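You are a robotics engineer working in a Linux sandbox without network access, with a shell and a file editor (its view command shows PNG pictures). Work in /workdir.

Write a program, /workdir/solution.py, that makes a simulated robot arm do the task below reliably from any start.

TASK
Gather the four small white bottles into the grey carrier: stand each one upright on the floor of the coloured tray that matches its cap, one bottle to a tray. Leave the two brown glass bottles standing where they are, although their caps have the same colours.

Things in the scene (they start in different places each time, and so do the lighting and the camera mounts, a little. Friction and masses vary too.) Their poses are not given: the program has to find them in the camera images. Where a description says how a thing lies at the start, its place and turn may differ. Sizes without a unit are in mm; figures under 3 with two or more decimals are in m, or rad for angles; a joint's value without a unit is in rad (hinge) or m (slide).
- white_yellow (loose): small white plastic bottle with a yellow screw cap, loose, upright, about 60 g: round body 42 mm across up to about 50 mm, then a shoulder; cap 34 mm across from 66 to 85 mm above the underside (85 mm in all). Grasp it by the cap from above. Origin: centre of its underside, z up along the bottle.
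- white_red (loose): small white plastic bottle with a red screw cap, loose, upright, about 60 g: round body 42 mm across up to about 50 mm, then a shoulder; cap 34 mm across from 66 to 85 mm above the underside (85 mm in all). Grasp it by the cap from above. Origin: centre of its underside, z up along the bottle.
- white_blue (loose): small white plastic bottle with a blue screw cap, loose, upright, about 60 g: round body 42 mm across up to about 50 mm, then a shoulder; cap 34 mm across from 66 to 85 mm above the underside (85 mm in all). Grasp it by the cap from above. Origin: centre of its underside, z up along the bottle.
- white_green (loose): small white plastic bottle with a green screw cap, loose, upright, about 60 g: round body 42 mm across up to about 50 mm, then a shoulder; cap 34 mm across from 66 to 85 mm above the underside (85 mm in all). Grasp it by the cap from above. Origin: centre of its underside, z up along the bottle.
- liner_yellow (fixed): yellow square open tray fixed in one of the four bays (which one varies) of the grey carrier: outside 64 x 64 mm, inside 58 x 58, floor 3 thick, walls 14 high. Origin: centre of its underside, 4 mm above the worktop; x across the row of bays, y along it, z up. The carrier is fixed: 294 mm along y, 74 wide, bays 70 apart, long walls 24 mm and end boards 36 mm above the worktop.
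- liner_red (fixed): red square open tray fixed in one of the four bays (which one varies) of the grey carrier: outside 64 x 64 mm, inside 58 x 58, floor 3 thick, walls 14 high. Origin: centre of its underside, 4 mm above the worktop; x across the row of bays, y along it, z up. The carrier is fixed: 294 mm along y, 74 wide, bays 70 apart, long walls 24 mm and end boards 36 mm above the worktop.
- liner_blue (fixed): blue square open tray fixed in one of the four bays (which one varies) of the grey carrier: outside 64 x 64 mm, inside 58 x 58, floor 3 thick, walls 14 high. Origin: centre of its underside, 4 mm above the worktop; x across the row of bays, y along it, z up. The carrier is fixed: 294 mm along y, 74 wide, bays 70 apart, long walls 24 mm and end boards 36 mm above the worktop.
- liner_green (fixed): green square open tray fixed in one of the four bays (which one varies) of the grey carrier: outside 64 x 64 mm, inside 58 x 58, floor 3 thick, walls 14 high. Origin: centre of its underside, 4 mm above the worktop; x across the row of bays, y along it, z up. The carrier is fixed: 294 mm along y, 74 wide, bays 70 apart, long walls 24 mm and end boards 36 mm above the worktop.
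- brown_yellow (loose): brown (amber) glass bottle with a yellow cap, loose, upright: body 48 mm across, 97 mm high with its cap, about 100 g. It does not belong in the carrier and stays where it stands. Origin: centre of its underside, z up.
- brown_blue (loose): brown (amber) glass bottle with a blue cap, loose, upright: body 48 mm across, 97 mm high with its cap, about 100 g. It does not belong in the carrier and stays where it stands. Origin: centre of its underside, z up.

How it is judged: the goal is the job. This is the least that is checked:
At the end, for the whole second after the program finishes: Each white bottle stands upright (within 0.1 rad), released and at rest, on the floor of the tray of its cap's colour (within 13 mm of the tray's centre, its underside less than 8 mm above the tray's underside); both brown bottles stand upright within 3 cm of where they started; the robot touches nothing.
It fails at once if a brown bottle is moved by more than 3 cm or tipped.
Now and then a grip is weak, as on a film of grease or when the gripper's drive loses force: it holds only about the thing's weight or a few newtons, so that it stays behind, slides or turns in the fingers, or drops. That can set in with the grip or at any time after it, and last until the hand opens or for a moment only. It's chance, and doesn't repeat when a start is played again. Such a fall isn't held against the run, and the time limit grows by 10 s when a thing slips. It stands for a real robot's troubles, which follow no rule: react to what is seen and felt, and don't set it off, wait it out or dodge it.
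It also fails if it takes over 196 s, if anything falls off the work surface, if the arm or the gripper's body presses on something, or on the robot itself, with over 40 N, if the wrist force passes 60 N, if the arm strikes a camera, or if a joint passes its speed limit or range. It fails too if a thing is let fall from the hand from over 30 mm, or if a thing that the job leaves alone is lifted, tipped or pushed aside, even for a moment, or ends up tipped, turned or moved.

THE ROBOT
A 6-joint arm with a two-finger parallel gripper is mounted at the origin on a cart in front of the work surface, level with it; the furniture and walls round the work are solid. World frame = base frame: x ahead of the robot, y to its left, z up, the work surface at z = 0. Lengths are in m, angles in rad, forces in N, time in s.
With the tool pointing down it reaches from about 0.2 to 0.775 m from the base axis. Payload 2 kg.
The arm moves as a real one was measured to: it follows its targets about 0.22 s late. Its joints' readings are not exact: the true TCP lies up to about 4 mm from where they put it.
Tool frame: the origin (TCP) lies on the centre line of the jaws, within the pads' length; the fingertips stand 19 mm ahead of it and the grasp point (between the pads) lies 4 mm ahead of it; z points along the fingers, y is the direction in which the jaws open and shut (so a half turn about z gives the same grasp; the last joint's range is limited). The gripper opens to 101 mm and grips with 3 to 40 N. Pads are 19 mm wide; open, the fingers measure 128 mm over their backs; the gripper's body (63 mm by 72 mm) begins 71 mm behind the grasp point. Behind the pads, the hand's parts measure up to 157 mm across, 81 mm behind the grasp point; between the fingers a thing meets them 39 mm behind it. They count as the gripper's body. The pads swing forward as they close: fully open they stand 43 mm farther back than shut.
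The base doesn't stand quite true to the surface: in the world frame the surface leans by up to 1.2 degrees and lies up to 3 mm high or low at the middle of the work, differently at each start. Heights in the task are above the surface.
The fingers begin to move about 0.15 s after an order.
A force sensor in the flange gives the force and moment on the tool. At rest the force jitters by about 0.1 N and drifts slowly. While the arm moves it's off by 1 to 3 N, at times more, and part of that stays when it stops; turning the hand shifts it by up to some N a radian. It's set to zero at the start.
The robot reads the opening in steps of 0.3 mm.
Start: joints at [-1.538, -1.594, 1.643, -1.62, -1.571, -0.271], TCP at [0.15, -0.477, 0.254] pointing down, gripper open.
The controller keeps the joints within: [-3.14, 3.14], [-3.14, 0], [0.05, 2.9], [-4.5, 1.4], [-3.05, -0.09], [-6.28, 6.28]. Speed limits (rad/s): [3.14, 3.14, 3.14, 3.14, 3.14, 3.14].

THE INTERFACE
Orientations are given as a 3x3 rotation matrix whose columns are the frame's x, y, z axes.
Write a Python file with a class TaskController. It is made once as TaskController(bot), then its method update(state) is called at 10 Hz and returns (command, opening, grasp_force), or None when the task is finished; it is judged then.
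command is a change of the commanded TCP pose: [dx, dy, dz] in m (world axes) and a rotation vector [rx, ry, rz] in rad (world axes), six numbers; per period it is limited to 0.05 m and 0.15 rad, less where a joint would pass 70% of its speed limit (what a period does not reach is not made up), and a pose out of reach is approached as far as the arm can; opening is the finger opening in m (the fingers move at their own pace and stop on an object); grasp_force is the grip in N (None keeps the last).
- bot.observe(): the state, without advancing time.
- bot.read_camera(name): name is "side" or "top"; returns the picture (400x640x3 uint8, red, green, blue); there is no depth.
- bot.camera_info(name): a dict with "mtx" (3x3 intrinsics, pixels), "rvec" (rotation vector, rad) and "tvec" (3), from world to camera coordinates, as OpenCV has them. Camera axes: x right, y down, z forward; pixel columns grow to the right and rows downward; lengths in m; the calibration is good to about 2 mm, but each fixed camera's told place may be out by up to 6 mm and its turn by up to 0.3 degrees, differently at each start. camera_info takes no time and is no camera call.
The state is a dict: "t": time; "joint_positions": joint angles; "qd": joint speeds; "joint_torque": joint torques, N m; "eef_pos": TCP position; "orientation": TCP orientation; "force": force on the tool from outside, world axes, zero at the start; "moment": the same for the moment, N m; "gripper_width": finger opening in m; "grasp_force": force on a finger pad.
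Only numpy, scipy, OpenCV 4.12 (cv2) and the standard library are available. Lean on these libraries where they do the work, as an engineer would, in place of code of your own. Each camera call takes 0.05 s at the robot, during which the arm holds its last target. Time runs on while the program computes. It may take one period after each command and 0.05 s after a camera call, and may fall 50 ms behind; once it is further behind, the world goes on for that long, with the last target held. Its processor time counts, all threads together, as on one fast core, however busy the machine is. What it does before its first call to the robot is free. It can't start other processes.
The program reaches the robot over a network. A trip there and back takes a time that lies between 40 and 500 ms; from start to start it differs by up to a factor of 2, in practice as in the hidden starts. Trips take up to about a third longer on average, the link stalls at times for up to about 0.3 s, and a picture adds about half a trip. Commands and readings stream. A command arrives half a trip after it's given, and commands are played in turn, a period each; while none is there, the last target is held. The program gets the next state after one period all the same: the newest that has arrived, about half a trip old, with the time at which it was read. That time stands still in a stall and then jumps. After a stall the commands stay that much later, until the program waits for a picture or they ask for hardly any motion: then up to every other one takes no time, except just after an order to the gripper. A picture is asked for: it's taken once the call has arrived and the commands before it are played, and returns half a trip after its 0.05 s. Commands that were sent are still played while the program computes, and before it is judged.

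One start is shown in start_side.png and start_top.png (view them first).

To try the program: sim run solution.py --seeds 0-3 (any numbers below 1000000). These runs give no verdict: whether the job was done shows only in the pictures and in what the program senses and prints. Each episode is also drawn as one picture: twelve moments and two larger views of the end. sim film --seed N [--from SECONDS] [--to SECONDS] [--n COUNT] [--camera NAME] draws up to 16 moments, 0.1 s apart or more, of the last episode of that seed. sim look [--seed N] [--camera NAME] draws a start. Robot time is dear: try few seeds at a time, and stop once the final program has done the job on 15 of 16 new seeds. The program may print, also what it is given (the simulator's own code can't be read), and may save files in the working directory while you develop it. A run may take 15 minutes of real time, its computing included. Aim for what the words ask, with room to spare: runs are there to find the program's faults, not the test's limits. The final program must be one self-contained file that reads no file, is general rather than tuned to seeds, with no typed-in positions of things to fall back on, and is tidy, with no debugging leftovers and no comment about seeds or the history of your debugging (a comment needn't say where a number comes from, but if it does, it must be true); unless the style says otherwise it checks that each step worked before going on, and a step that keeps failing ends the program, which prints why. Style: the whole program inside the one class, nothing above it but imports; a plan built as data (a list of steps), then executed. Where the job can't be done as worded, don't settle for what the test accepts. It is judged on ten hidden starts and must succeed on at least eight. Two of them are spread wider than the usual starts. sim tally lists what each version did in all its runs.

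View /workdir/start_side.png

View /workdir/start_top.png

```bash
cd /workdir; ls -la; sim --help; sim run --help; sim look --help; sim film --help; nproc; python3 -c "import cv2,scipy,numpy;print(cv2.__version__,scipy.__version__,numpy.__version__)"
```

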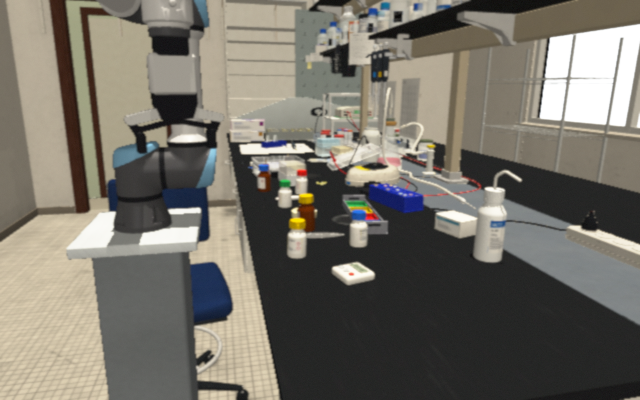

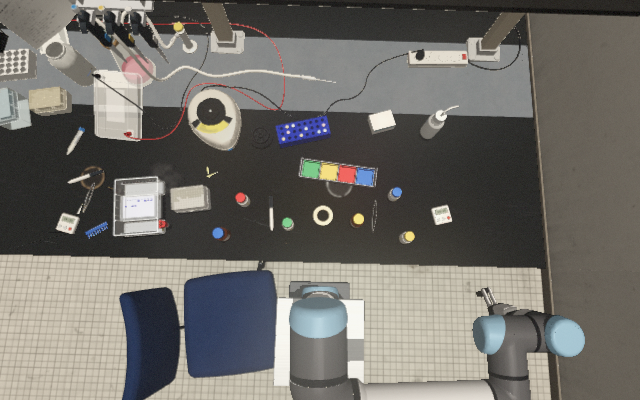

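```text
total 736
drwxr-xr-x  3 agent agent   4096 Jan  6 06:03 .
drwxr-xr-x 23 root  root    4096 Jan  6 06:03 ..
drwxr-xr-x  2 agent agent   4096 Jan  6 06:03 pics
-rw-r--r--  1 agent agent 337319 Jan  1  1970 start_side.png
-rw-r--r--  1 agent agent 399745 Jan  1  1970 start_top.png
usage: sim [-h] {run,look,film,tally} ...

positional arguments:
  {run,look,film,tally}

options:
  -h, --help            show this help message and exit
usage: sim run [-h] [--seeds SEEDS] [--film] program

positional arguments:
  program

options:
  -h, --help     show this help message and exit
  --seeds SEEDS
  --film
usage: sim look [-h] [--seed SEED] [--camera CAMERA]

options:
  -h, --help       show this help message and exit
  --seed SEED
  --camera CAMERA
usage: sim film [-h] [--seed SEED] [--from START] [--to STOP] [--n N]
                [--camera CAMERA]

options:
  -h, --help       show this help message and exit
  --seed SEED
  --from START
  --to STOP
  --n N
  --camera CAMERA
4
4.12.0 1.16.1 2.3.5
```

```bash
cd /workdir; mkdir -p data; cat > grab.py <<'E'
import numpy as np, cv2, pickle, os, time
class TaskController:
    def __init__(s, bot):
        s.bot=bot
    def update(s, st):
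        d={'st':st}
        for c in ('top','side'):
            d[c]=[s.bot.read_camera(c) for _ in range(2)]
            d[c+'_info']=s.bot.camera_info(c)
        print(st, d['top_info'], d['side_info'], s.bot.observe()['t'])
        pickle.dump(d,open('/workdir/data/g%d.pkl'%int(time.time()*1000),'wb'))
        return None
E
time sim run grab.py --seeds 0-1; ls data pics; sim look --seed 2; sim look --seed 3 --camera top; ls pics
```

```text
seed 0: ran (4.17 s)
  peaks (forces smoothed over 0.04 s; joint_speed as a share of its limit): {'wrist_N': 0.02, 'joint_speed': 0.0}
  printed:
    {'t': 0.0, 'joint_positions': array([-1.538304, -1.5939  ,  1.643412, -1.6203  , -1.5708  , -0.271308]), 'qd': array([ 5.79222680e-04,  5.87289160e-05, -5.09118688e-04, -9.95895888e-04,
            1.28599597e-04, -1.87990253e-04]), 'joint_torque': array([-1.41433886e-01, -2.07301997e+01, -2.25396481e+01, -2.45709360e+00,
           -6.92730743e-03,  1.47595434e-02]), 'eef_pos': array([ 0.14957688, -0.47709139,  0.25398797]), 'orientation': array([[ 2.99148655e-01, -9.54206520e-01, -3.94177561e-06],
           [-9.54206520e-01, -2.99148655e-01,  8.20306979e-06],
           [-9.00659955e-06,  1.30733070e-06, -1.00000000e+00]]), 'force': array([0., 0., 0.]), 'moment': array([-2.99880770e-05, -4.21941824e-04,  2.55236997e-04]), 'grasp_force': 0.0, 'gripper_width': 0.10089000000000001} {'mtx': array([[354.62215318,   0.        , 322.34617937],
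           [  0.        , 354.62215318, 200.34689934],
           [  0.        ,   0.        ,   1.        ]]), 'rvec': array([ 2.12908231, -2.12517647,  0.17439236]), 'tvec': array([0.02001231, 0.51963995, 1.26580971])} {'mtx': array([[438.3814317 ,   0.        , 317.01418026],
           [  0.        , 438.3814317 , 196.41939974],
           [  0.        ,   0.        ,   1.        ]]), 'rvec': array([ 1.80568229, -0.24701796,  0.15451966]), 'tvec': array([-0.48733003,  0.0844941 ,  1.20676394])} 2.65
seed 1: ran (3.39 s)
  peaks (forces smoothed over 0.04 s; joint_speed as a share of its limit): {'wrist_N': 0.02, 'joint_speed': 0.0}
  printed:
    {'t': 0.0, 'joint_positions': array([-1.538304, -1.5939  ,  1.6434  , -1.6203  , -1.5708  , -0.271296]), 'qd': array([-0.00014782,  0.00012891, -0.00094298, -0.00022721,  0.00014892,
            0.00063993]), 'joint_torque': array([  0.40917294, -21.26522905, -22.48879811,  -2.43136178,
             0.06249169,   0.03438818]), 'eef_pos': array([ 0.14957701, -0.47709539,  0.25399387]), 'orientation': array([[ 2.99137204e-01, -9.54210109e-01, -3.55193630e-06],
           [-9.54210109e-01, -2.99137204e-01, -3.79059626e-06],
           [ 2.55450898e-06,  4.52320189e-06, -1.00000000e+00]]), 'force': array([0., 0., 0.]), 'moment': array([0.00489055, 0.00326018, 0.00184281]), 'grasp_force': 0.0, 'gripper_width': 0.10089000000000001} {'mtx': array([[354.62215318,   0.        , 322.34617937],
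           [  0.        , 354.62215318, 200.34689934],
           [  0.        ,   0.        ,   1.        ]]), 'rvec': array([ 2.1359985 , -2.17628464,  0.14944731]), 'tvec': array([0.01357388, 0.48803451, 1.27928234])} {'mtx': array([[438.3814317 ,   0.        , 317.01418026],
           [  0.        , 438.3814317 , 196.41939974],
           [  0.        ,   0.        ,   1.        ]]), 'rvec': array([ 1.85613076, -0.24142041,  0.13984861]), 'tvec': array([-0.4922889 ,  0.06613407,  1.21315432])} 1.925
2 run
data:
g1799215437527.pkl
g1799215438859.pkl

pics:
picture: /workdir/pics/look_1.png
picture: /workdir/pics/look_2.png
look_1.png
look_2.png

real	0m22.610s
user	0m0.048s
sys	0m0.028s
```

View /workdir/pics/look_1.png

View /workdir/pics/look_2.png

```bash
cd /workdir; cat > v.py <<'E'
import pickle,glob,cv2,numpy as np
rows=[]
for f in sorted(glob.glob('data/g*.pkl')):
    d=pickle.load(open(f,'rb'))
    for c in ('top','side'):
        i=d[c+'_info'];R=cv2.Rodrigues(i['rvec'])[0];print(c,-R.T@i['tvec'],R[2], (d[c][0].astype(float)-d[c][1]).std())
    a=cv2.resize(d['top'][0][130:270,190:450],None,fx=4,fy=4,interpolation=cv2.INTER_CUBIC)
    b=cv2.resize(d['side'][0][145:285,230:430],None,fx=4,fy=4,interpolation=cv2.INTER_CUBIC)
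    rows.append(np.hstack([a,b]))
cv2.imwrite('v.png',np.vstack(rows)[...,::-1])
E
python3 v.py
```

View /workdir/v.png

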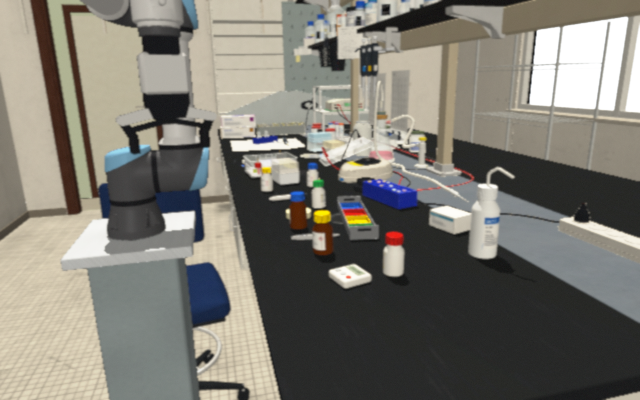

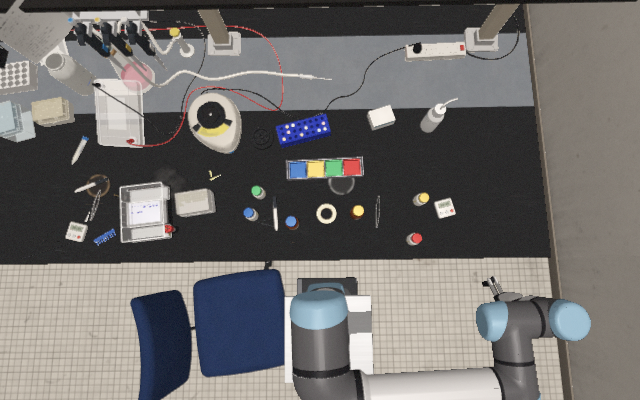

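```text
top [0.31587178 0.01464996 1.3322671 ] [ 0.13140198 -0.00777462 -0.99129868] 2.507525130190588
side [ 0.21927454 -1.22670209  0.40692275] [ 0.21852761  0.93042584 -0.29419966] 1.2120121654715479
top [0.2945225  0.009008   1.33636662] [ 0.17170525  0.00912266 -0.98510613] 2.493090048386665
side [ 0.19512213 -1.23629425  0.36662362] [ 0.23527712  0.9401707  -0.24642186] 1.2733909675776418
```

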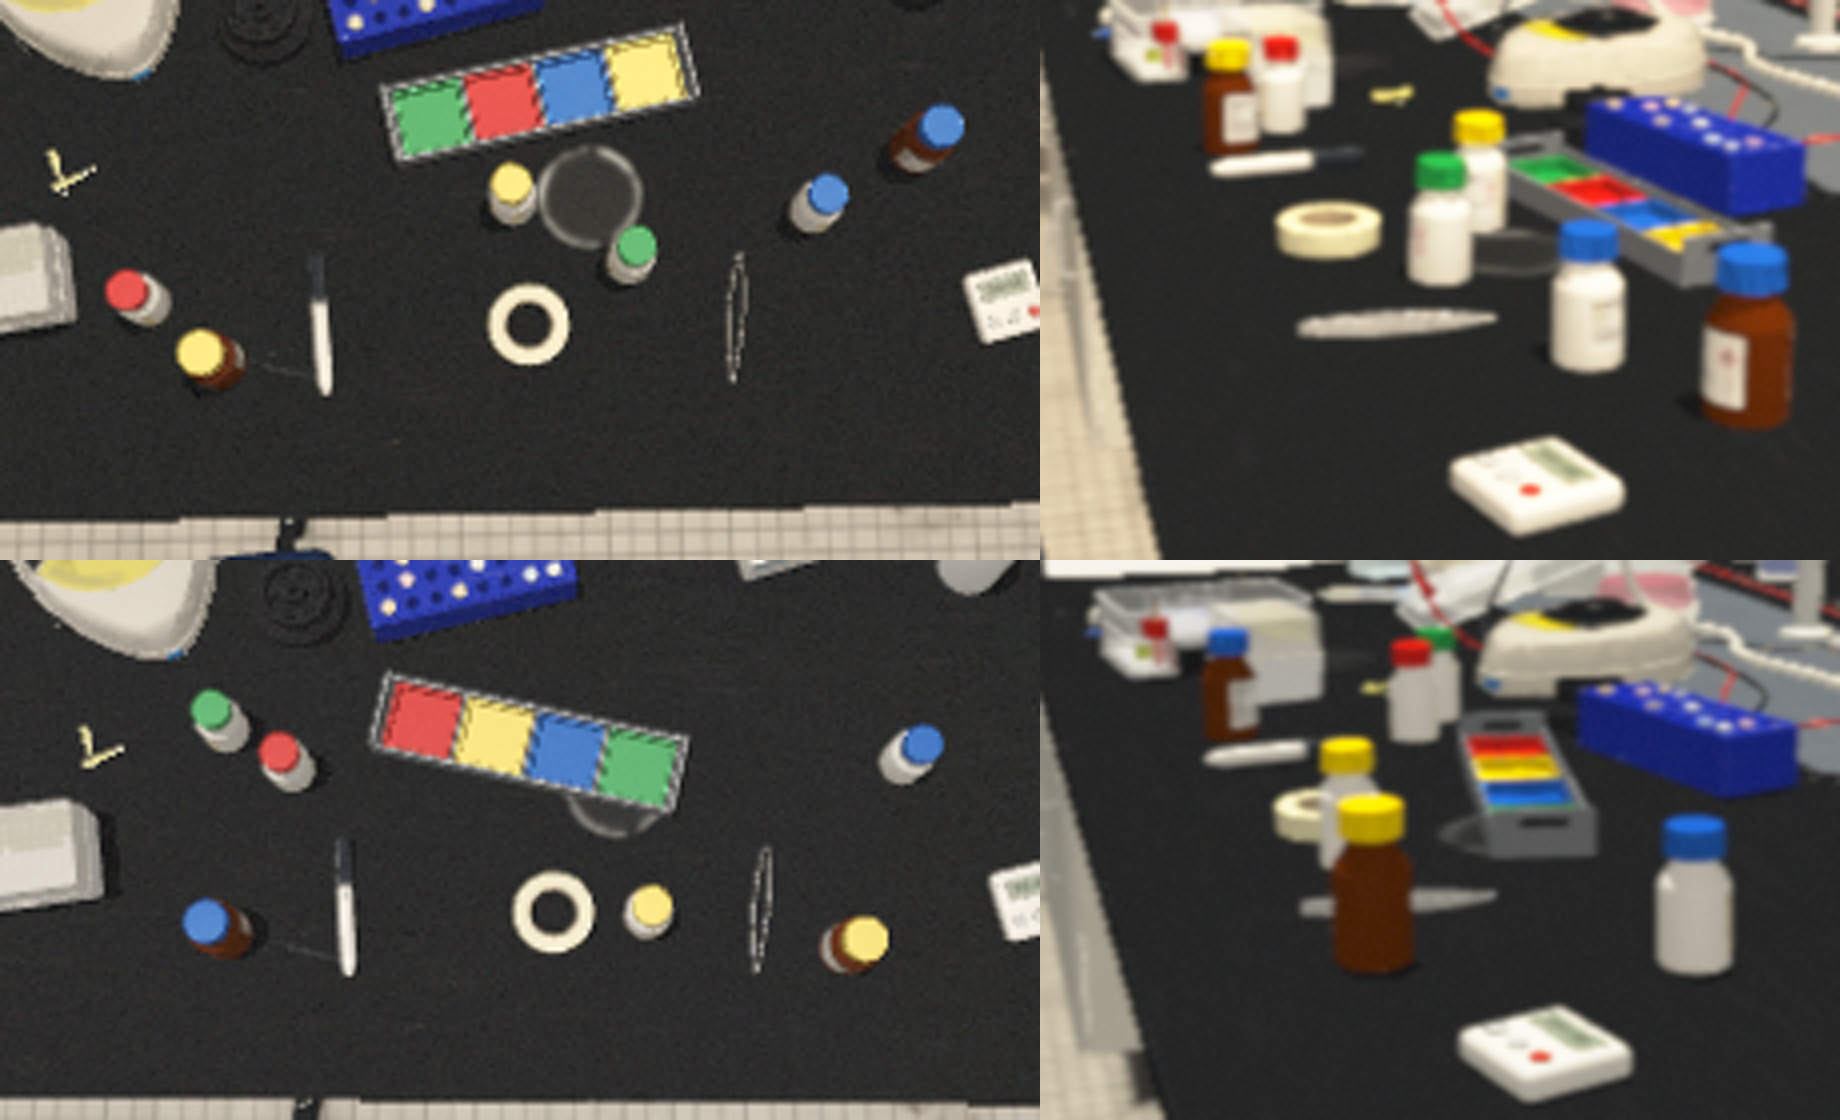

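```bash
cd /workdir; for s in $(seq 4 19); do sim look --seed $s --camera top; done >/dev/null; python3 - <<'E'
import cv2,numpy as np
ims=[cv2.resize(cv2.imread(f'pics/look_{i}.png')[110:270,160:480],None,fx=1.5,fy=1.5,interpolation=cv2.INTER_CUBIC) for i in range(3,19)]
cv2.imwrite('v.png',np.vstack([np.hstack(ims[i:i+4]) for i in range(0,16,4)]))
E
cat > probe.py <<'E'
import numpy as np, cv2, pickle, time
from scipy.spatial.transform import Rotation as Rot
def ori(yaw,tilt=0):
    # yaw: direction of tool x; tilt: tool z leans toward tool-x direction
    return Rot.from_euler('z',yaw).as_matrix()@Rot.from_euler('y',-tilt).as_matrix()@np.diag([1.,-1,-1])
class TaskController:
    def __init__(s, bot):
        s.bot=bot; s.g=s.run(); s.w=0.101; s.f=10; s.log=[]; s.pics=[]
    def update(s, st):
        s.st=st; s.log.append((st,getattr(s,'p',None),s.w))
        c=next(s.g,None)
        if c is None:
            pickle.dump((s.log,s.pics,{c:s.bot.camera_info(c) for c in('top','side')}),open('/workdir/data/p%d.pkl'%int(time.time()*1000),'wb')); return None
        return c,s.w,s.f
    def move(s,p,R,v=0.25):
        d=np.array(p)-s.p; r=Rot.from_matrix(R@s.R.T).as_rotvec()
        n=int(max(np.linalg.norm(d)/v,np.linalg.norm(r)/0.8)*15)+2
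        u=np.diff((1-np.cos(np.linspace(0,np.pi,n+1)))/2)
        for k in u:
            s.p=s.p+d*k
            yield np.r_[d*k,r*k]
        s.R=R
    def wait(s,n):
        for _ in range(n): yield np.zeros(6)
    def snap(s):
        a=s.bot.read_camera('top');b=s.bot.read_camera('side')
        yield np.zeros(6)
        s.pics.append((a,b,s.st)); print(s.st['t'],(s.st['eef_pos']-s.p).round(4),s.st['joint_positions'].round(2),s.st['force'].round(2),s.st['gripper_width'])
    def run(s):
        s.p=s.st['eef_pos'].copy(); s.R=s.st['orientation'].copy()
        yield from s.snap()
        for p,R in [((0.42,-0.2,0.17),ori(-np.pi/2)),((0.45,-0.2,0.17),ori(-0.3,0.7))]:
            yield from s.move(p,R)
            for w in (0.101,0.06,0.0):
                s.w=w; yield from s.wait(14); yield from s.snap()
E
sim run probe.py --seeds 1
```

View /workdir/v.png

```text
seed 1: ran (23.31 s)
  peaks (forces smoothed over 0.04 s; joint_speed as a share of its limit): {'wrist_N': 0.37, 'joint_speed': 0.25}
  printed:
    0.9917 [0. 0. 0.] [-1.54 -1.59  1.64 -1.62 -1.57 -0.27] [-0.04 -0.05 -0.36] 0.10089000000000001
    6.075 [ 0.  0. -0.] [-0.74 -1.65  1.91 -1.83 -1.57  0.83] [-1.93 -0.77 -0.1 ] 0.10089000000000001
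    8.6333 [ 0.  0. -0.] [-0.74 -1.65  1.91 -1.83 -1.57  0.83] [-1.86 -0.7   0.05] 0.05985
    11.2 [ 0.  0. -0.] [-0.74 -1.65  1.91 -1.83 -1.57  0.83] [-1.53 -0.76 -0.02] -0.0
    16.55 [ 0. -0. -0.] [-0.98 -1.96  2.5  -2.69 -1.16 -0.55] [-2.03  5.87  2.04] 0.10089000000000001
    19.125 [0. 0. 0.] [-0.98 -1.96  2.5  -2.69 -1.16 -0.55] [-2.12  5.56  2.06] 0.05985
    21.6917 [-0.  0. -0.] [-0.98 -1.96  2.5  -2.69 -1.16 -0.55] [-1.9   5.9   2.36] -0.0
seed 1 drawn, picture: /workdir/pics/film_3_1.png
1 run
```

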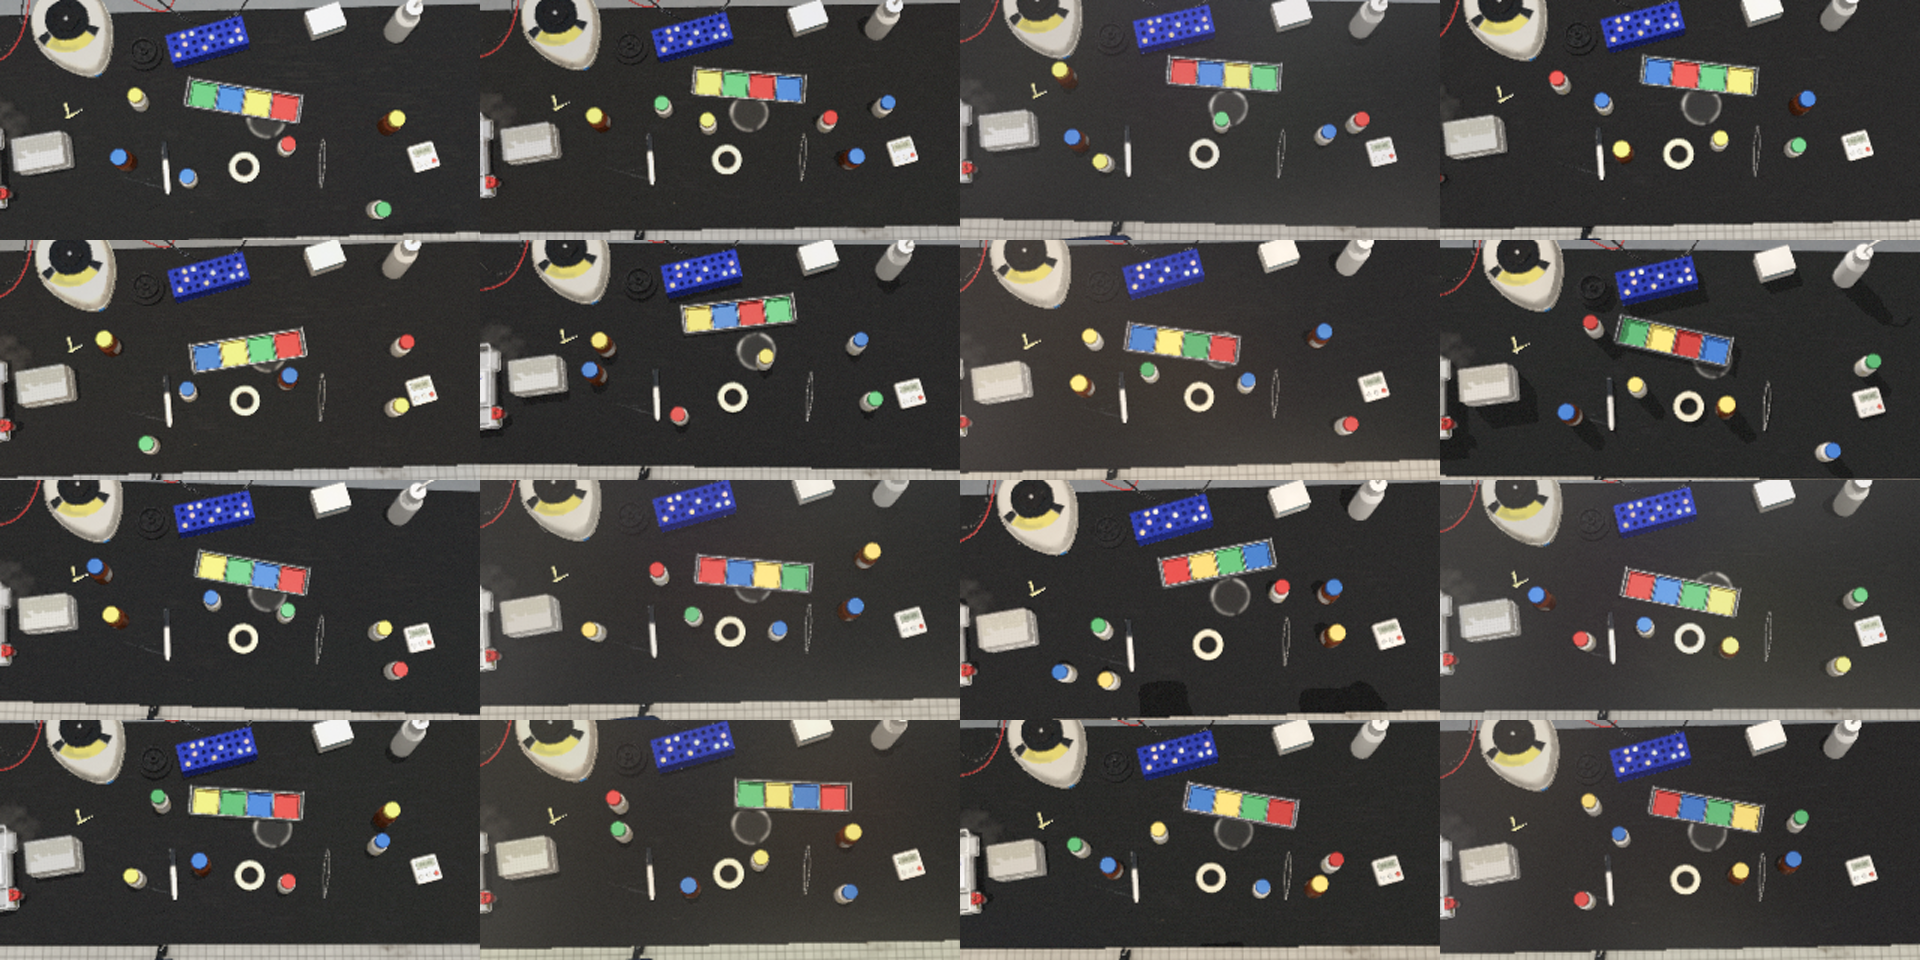

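```bash
cd /workdir; cat > v2.py <<'E'
import pickle,glob,cv2,numpy as np
log,pics,info=pickle.load(open(sorted(glob.glob('data/p*.pkl'))[-1],'rb'))
rows=[]
for ci,c in enumerate(('top','side')):
  for grp in ((1,2,3),(4,5,6)):
    r=[]
    for k in grp:
        st=pics[k][2];i=info[c]
        uv=cv2.projectPoints(st['eef_pos'][None],i['rvec'],i['tvec'],i['mtx'],None)[0].ravel()
        u,v=uv.round().astype(int)
        im=cv2.resize(pics[k][ci][v-45:v+35,u-60:u+60],None,fx=5,fy=5,interpolation=cv2.INTER_CUBIC)
        cv2.circle(im,(int((uv[0]-u+60.5)*5),int((uv[1]-v+45.5)*5)),3,(255,0,0),-1)
        r.append(im)
    rows.append(np.hstack(r))
cv2.imwrite('v.png',np.vstack(rows)[...,::-1])
for st,p,w in log[:95]: print(round(st['t'],2),None if p is None else p.round(4),st['eef_pos'].round(4),st['force'].round(1),w,round(st['gripper_width'],4))
E
python3 v2.py
```

View /workdir/v.png

View /workdir/pics/film_3_1.png

```text
0.0 None [ 0.1496 -0.4771  0.254 ] [0. 0. 0.] 0.101 0.1009
0.99 [ 0.1496 -0.4771  0.254 ] [ 0.1496 -0.4771  0.254 ] [-0.  -0.  -0.4] 0.101 0.1009
1.1 [ 0.1506 -0.476   0.2537] [ 0.1496 -0.4771  0.254 ] [-0.1 -0.1  0. ] 0.101 0.1009
1.19 [ 0.1538 -0.4727  0.2527] [ 0.1496 -0.4771  0.254 ] [-0.2 -0.1 -0.2] 0.101 0.1009
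1.3 [ 0.1591 -0.4674  0.251 ] [ 0.1496 -0.4771  0.254 ] [-0.  -0.2  0. ] 0.101 0.1009
1.39 [ 0.1663 -0.46    0.2488] [ 0.1496 -0.4771  0.254 ] [ 0.1 -0.3  0.1] 0.101 0.1009
1.49 [ 0.1754 -0.4506  0.246 ] [ 0.1499 -0.4767  0.2539] [-0.2  0.   0.3] 0.101 0.1009
1.59 [ 0.1862 -0.4395  0.2426] [ 0.1512 -0.4754  0.2535] [-0.3  0.3 -0.1] 0.101 0.1009
1.69 [ 0.1986 -0.4269  0.2388] [ 0.154  -0.4726  0.2526] [-0.5 -0.4 -0. ] 0.101 0.1009
1.79 [ 0.2123 -0.4128  0.2345] [ 0.1585 -0.468   0.2512] [-1.3  0.2  0.3] 0.101 0.1009
1.89 [ 0.2272 -0.3975  0.2299] [ 0.165  -0.4615  0.2492] [-0.5 -0.6  0.6] 0.101 0.1009
1.99 [ 0.243  -0.3814  0.225 ] [ 0.1734 -0.453   0.2467] [-0.7 -0.2  0.3] 0.101 0.1009
2.09 [ 0.2595 -0.3645  0.2199] [ 0.1836 -0.4428  0.2436] [-0.2 -0.3 -0.2] 0.101 0.1009
2.19 [ 0.2763 -0.3472  0.2146] [ 0.1953 -0.4309  0.24  ] [ 0.2  0.4 -0.3] 0.101 0.1009
2.29 [ 0.2933 -0.3298  0.2094] [ 0.2085 -0.4177  0.2359] [0.3 0.2 0.6] 0.101 0.1009
2.39 [ 0.3101 -0.3126  0.2041] [ 0.2223 -0.4037  0.2317] [-0.2 -0.2  0.7] 0.101 0.1009
2.49 [ 0.3266 -0.2957  0.199 ] [ 0.2372 -0.3885  0.2271] [-0.5  0.1 -0. ] 0.101 0.1009
2.59 [ 0.3424 -0.2796  0.1941] [ 0.2531 -0.3724  0.2222] [-0.7  0.4 -0.1] 0.101 0.1009
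2.69 [ 0.3572 -0.2643  0.1895] [ 0.2696 -0.3557  0.217 ] [-0.7 -0.7  0.5] 0.101 0.1009
2.8 [ 0.371  -0.2502  0.1852] [ 0.2877 -0.3372  0.2114] [-0.9 -0.7  0.8] 0.101 0.1009
2.89 [ 0.3834 -0.2376  0.1814] [ 0.303  -0.3216  0.2067] [-1.4 -0.2  0.3] 0.101 0.1009
2.99 [ 0.3942 -0.2265  0.178 ] [ 0.3194 -0.3048  0.2015] [-1.4 -0.8 -0.1] 0.101 0.1009
3.09 [ 0.4033 -0.2171  0.1752] [ 0.3352 -0.2885  0.1966] [-1.2 -0.3 -1.1] 0.101 0.1009
3.19 [ 0.4105 -0.2097  0.1729] [ 0.3502 -0.273   0.1919] [-0.7 -0.8 -0.7] 0.101 0.1009
3.29 [ 0.4158 -0.2044  0.1713] [ 0.3642 -0.2585  0.1875] [-0.7 -0.1 -0.5] 0.101 0.1009
3.39 [ 0.4189 -0.2011  0.1703] [ 0.377  -0.2452  0.1836] [-0.9 -1.1 -0. ] 0.101 0.1009
3.5 [ 0.42 -0.2   0.17] [ 0.3891 -0.2325  0.1797] [-1.2 -0.3 -0.6] 0.101 0.1009
3.58 [ 0.42 -0.2   0.17] [ 0.3965 -0.2248  0.1774] [-1.1 -0.6 -0.2] 0.101 0.1009
3.69 [ 0.42 -0.2   0.17] [ 0.4059 -0.2149  0.1745] [-1.6 -0.9 -0.6] 0.101 0.1009
3.79 [ 0.42 -0.2   0.17] [ 0.4119 -0.2086  0.1726] [-1.  -0.3 -0. ] 0.101 0.1009
3.88 [ 0.42 -0.2   0.17] [ 0.4157 -0.2046  0.1714] [-1.2 -0.7  0.2] 0.101 0.1009
3.99 [ 0.42 -0.2   0.17] [ 0.4182 -0.2019  0.1706] [-1.8 -0.7  0. ] 0.101 0.1009
4.09 [ 0.42 -0.2   0.17] [ 0.4192 -0.2008  0.1702] [-1.6 -0.3 -0.4] 0.101 0.1009
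4.19 [ 0.42 -0.2   0.17] [ 0.4197 -0.2003  0.1701] [-1.6 -0.8 -0.1] 0.101 0.1009
4.28 [ 0.42 -0.2   0.17] [ 0.4199 -0.2002  0.17  ] [-1.6 -0.7 -0.3] 0.101 0.1009
4.39 [ 0.42 -0.2   0.17] [ 0.42   -0.2001  0.17  ] [-1.9 -0.7 -0.2] 0.101 0.1009
4.49 [ 0.42 -0.2   0.17] [ 0.42 -0.2   0.17] [-1.8 -0.6 -0.3] 0.101 0.1009
4.59 [ 0.42 -0.2   0.17] [ 0.42 -0.2   0.17] [-1.8 -0.7 -0.5] 0.101 0.1009
4.69 [ 0.42 -0.2   0.17] [ 0.42 -0.2   0.17] [-1.9 -0.8 -0.3] 0.101 0.1009
4.78 [ 0.42 -0.2   0.17] [ 0.42 -0.2   0.17] [-1.7 -0.6 -0.4] 0.101 0.1009
4.89 [ 0.42 -0.2   0.17] [ 0.42 -0.2   0.17] [-1.8 -0.5 -0.2] 0.101 0.1009
6.08 [ 0.42 -0.2   0.17] [ 0.42 -0.2   0.17] [-1.9 -0.8 -0.1] 0.101 0.1009
6.17 [ 0.42 -0.2   0.17] [ 0.42 -0.2   0.17] [-1.9 -1.  -0.3] 0.06 0.1009
6.27 [ 0.42 -0.2   0.17] [ 0.42 -0.2   0.17] [-2.  -0.7 -0.3] 0.06 0.1009
6.38 [ 0.42 -0.2   0.17] [ 0.42 -0.2   0.17] [-2.  -0.6 -0.1] 0.06 0.1009
6.47 [ 0.42 -0.2   0.17] [ 0.42 -0.2   0.17] [-1.8 -0.6 -0.3] 0.06 0.1009
6.57 [ 0.42 -0.2   0.17] [ 0.42 -0.2   0.17] [-1.7 -0.6 -0.3] 0.06 0.0992
6.67 [ 0.42 -0.2   0.17] [ 0.42 -0.2   0.17] [-1.9 -0.8  0.1] 0.06 0.0917
6.76 [ 0.42 -0.2   0.17] [ 0.42 -0.2   0.17] [-1.8 -0.6 -0.1] 0.06 0.0821
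6.87 [ 0.42 -0.2   0.17] [ 0.42 -0.2   0.17] [-1.8 -0.7 -0.3] 0.06 0.067
6.97 [ 0.42 -0.2   0.17] [ 0.42 -0.2   0.17] [-1.6 -0.7  0.1] 0.06 0.0599
7.07 [ 0.42 -0.2   0.17] [ 0.42 -0.2   0.17] [-1.7 -0.6 -0.2] 0.06 0.0599
7.17 [ 0.42 -0.2   0.17] [ 0.42 -0.2   0.17] [-1.6 -0.6 -0.2] 0.06 0.0599
7.26 [ 0.42 -0.2   0.17] [ 0.42 -0.2   0.17] [-1.8 -0.7 -0.2] 0.06 0.0599
7.37 [ 0.42 -0.2   0.17] [ 0.42 -0.2   0.17] [-1.8 -0.7 -0.1] 0.06 0.0599
7.47 [ 0.42 -0.2   0.17] [ 0.42 -0.2   0.17] [-1.7 -0.8  0. ] 0.06 0.0599
8.63 [ 0.42 -0.2   0.17] [ 0.42 -0.2   0.17] [-1.9 -0.7  0. ] 0.06 0.0599
8.72 [ 0.42 -0.2   0.17] [ 0.42 -0.2   0.17] [-1.6 -0.6 -0.1] 0.0 0.0599
8.82 [ 0.42 -0.2   0.17] [ 0.42 -0.2   0.17] [-1.8 -0.7  0. ] 0.0 0.0599
8.93 [ 0.42 -0.2   0.17] [ 0.42 -0.2   0.17] [-1.8 -0.8 -0.1] 0.0 0.0599
9.03 [ 0.42 -0.2   0.17] [ 0.42 -0.2   0.17] [-1.6 -0.7 -0.1] 0.0 0.0599
9.12 [ 0.42 -0.2   0.17] [ 0.42 -0.2   0.17] [-2.  -0.6 -0.3] 0.0 0.0578
9.22 [ 0.42 -0.2   0.17] [ 0.42 -0.2   0.17] [-1.6 -0.7 -0.3] 0.0 0.0455
9.32 [ 0.42 -0.2   0.17] [ 0.42 -0.2   0.17] [-1.8 -0.7 -0.1] 0.0 0.0328
9.43 [ 0.42 -0.2   0.17] [ 0.42 -0.2   0.17] [-1.9 -0.6 -0.2] 0.0 0.0202
9.53 [ 0.42 -0.2   0.17] [ 0.42 -0.2   0.17] [-1.8 -0.9 -0.2] 0.0 0.0075
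9.63 [ 0.42 -0.2   0.17] [ 0.42 -0.2   0.17] [-1.5 -0.5 -0.2] 0.0 0.0
9.73 [ 0.42 -0.2   0.17] [ 0.42 -0.2   0.17] [-1.8 -0.7  0.1] 0.0 -0.0
9.83 [ 0.42 -0.2   0.17] [ 0.42 -0.2   0.17] [-1.7 -0.7 -0. ] 0.0 -0.0
9.93 [ 0.42 -0.2   0.17] [ 0.42 -0.2   0.17] [-1.5 -0.4  0.1] 0.0 -0.0
10.02 [ 0.42 -0.2   0.17] [ 0.42 -0.2   0.17] [-1.8 -0.6 -0.1] 0.0 -0.0
11.2 [ 0.42 -0.2   0.17] [ 0.42 -0.2   0.17] [-1.5 -0.8 -0. ] 0.0 -0.0
11.28 [ 0.4201 -0.2     0.17  ] [ 0.42 -0.2   0.17] [-1.5 -0.9  0.1] 0.0 -0.0
11.39 [ 0.4204 -0.2     0.17  ] [ 0.42 -0.2   0.17] [-1.5 -0.7 -0. ] 0.0 -0.0
11.49 [ 0.4208 -0.2     0.17  ] [ 0.42 -0.2   0.17] [-1.7 -0.7 -0.1] 0.0 -0.0
11.57 [ 0.4215 -0.2     0.17  ] [ 0.42 -0.2   0.17] [-1.6 -0.9 -0. ] 0.0 -0.0
11.7 [ 0.4223 -0.2     0.17  ] [ 0.42 -0.2   0.17] [-1.8 -1.  -0.1] 0.0 -0.0
11.79 [ 0.4233 -0.2     0.17  ] [ 0.4202 -0.2     0.17  ] [-1.6 -0.9 -0.1] 0.0 -0.0
11.89 [ 0.4244 -0.2     0.17  ] [ 0.4204 -0.2     0.17  ] [-1.3 -0.8  0.2] 0.0 -0.0
12.0 [ 0.4256 -0.2     0.17  ] [ 0.4209 -0.2     0.17  ] [-1.  -1.3 -0.1] 0.0 -0.0
12.09 [ 0.427 -0.2    0.17 ] [ 0.4214 -0.2001  0.17  ] [-1.  -0.7  0.2] 0.0 -0.0
12.19 [ 0.4285 -0.2     0.17  ] [ 0.4222 -0.2001  0.1699] [-1.5  0.   0.5] 0.0 -0.0
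12.29 [ 0.43 -0.2   0.17] [ 0.4231 -0.2001  0.1699] [-1.1 -0.2  1. ] 0.0 -0.0
12.4 [ 0.4317 -0.2     0.17  ] [ 0.4243 -0.2001  0.1699] [-0.9 -0.3  1. ] 0.0 -0.0
12.49 [ 0.4333 -0.2     0.17  ] [ 0.4254 -0.2001  0.1699] [-1.3  0.5  1.2] 0.0 -0.0
12.59 [ 0.435 -0.2    0.17 ] [ 0.4267 -0.2001  0.1698] [-0.6  1.4  1. ] 0.0 -0.0
12.68 [ 0.4367 -0.2     0.17  ] [ 0.4279 -0.2002  0.1698] [-0.7  1.2  1.8] 0.0 -0.0
12.79 [ 0.4383 -0.2     0.17  ] [ 0.4297 -0.2001  0.1698] [-1.   1.   1.2] 0.0 -0.0
12.89 [ 0.44 -0.2   0.17] [ 0.4312 -0.2001  0.1698] [-0.1  1.4  1.2] 0.0 -0.0
12.99 [ 0.4415 -0.2     0.17  ] [ 0.4328 -0.2001  0.1698] [-0.2  1.1  1.7] 0.0 -0.0
13.1 [ 0.443 -0.2    0.17 ] [ 0.4346 -0.2001  0.1697] [-0.9  2.6  1.6] 0.0 -0.0
13.19 [ 0.4444 -0.2     0.17  ] [ 0.4361 -0.2001  0.1697] [-1.   2.8  1.9] 0.0 -0.0
13.29 [ 0.4456 -0.2     0.17  ] [ 0.4378 -0.2001  0.1697] [-0.4  3.3  1.9] 0.0 -0.0
13.39 [ 0.4467 -0.2     0.17  ] [ 0.4394 -0.2001  0.1697] [-0.9  3.8  1.8] 0.0 -0.0
13.49 [ 0.4477 -0.2     0.17  ] [ 0.4409 -0.2001  0.1696] [-1.3  3.5  2.1] 0.0 -0.0
```

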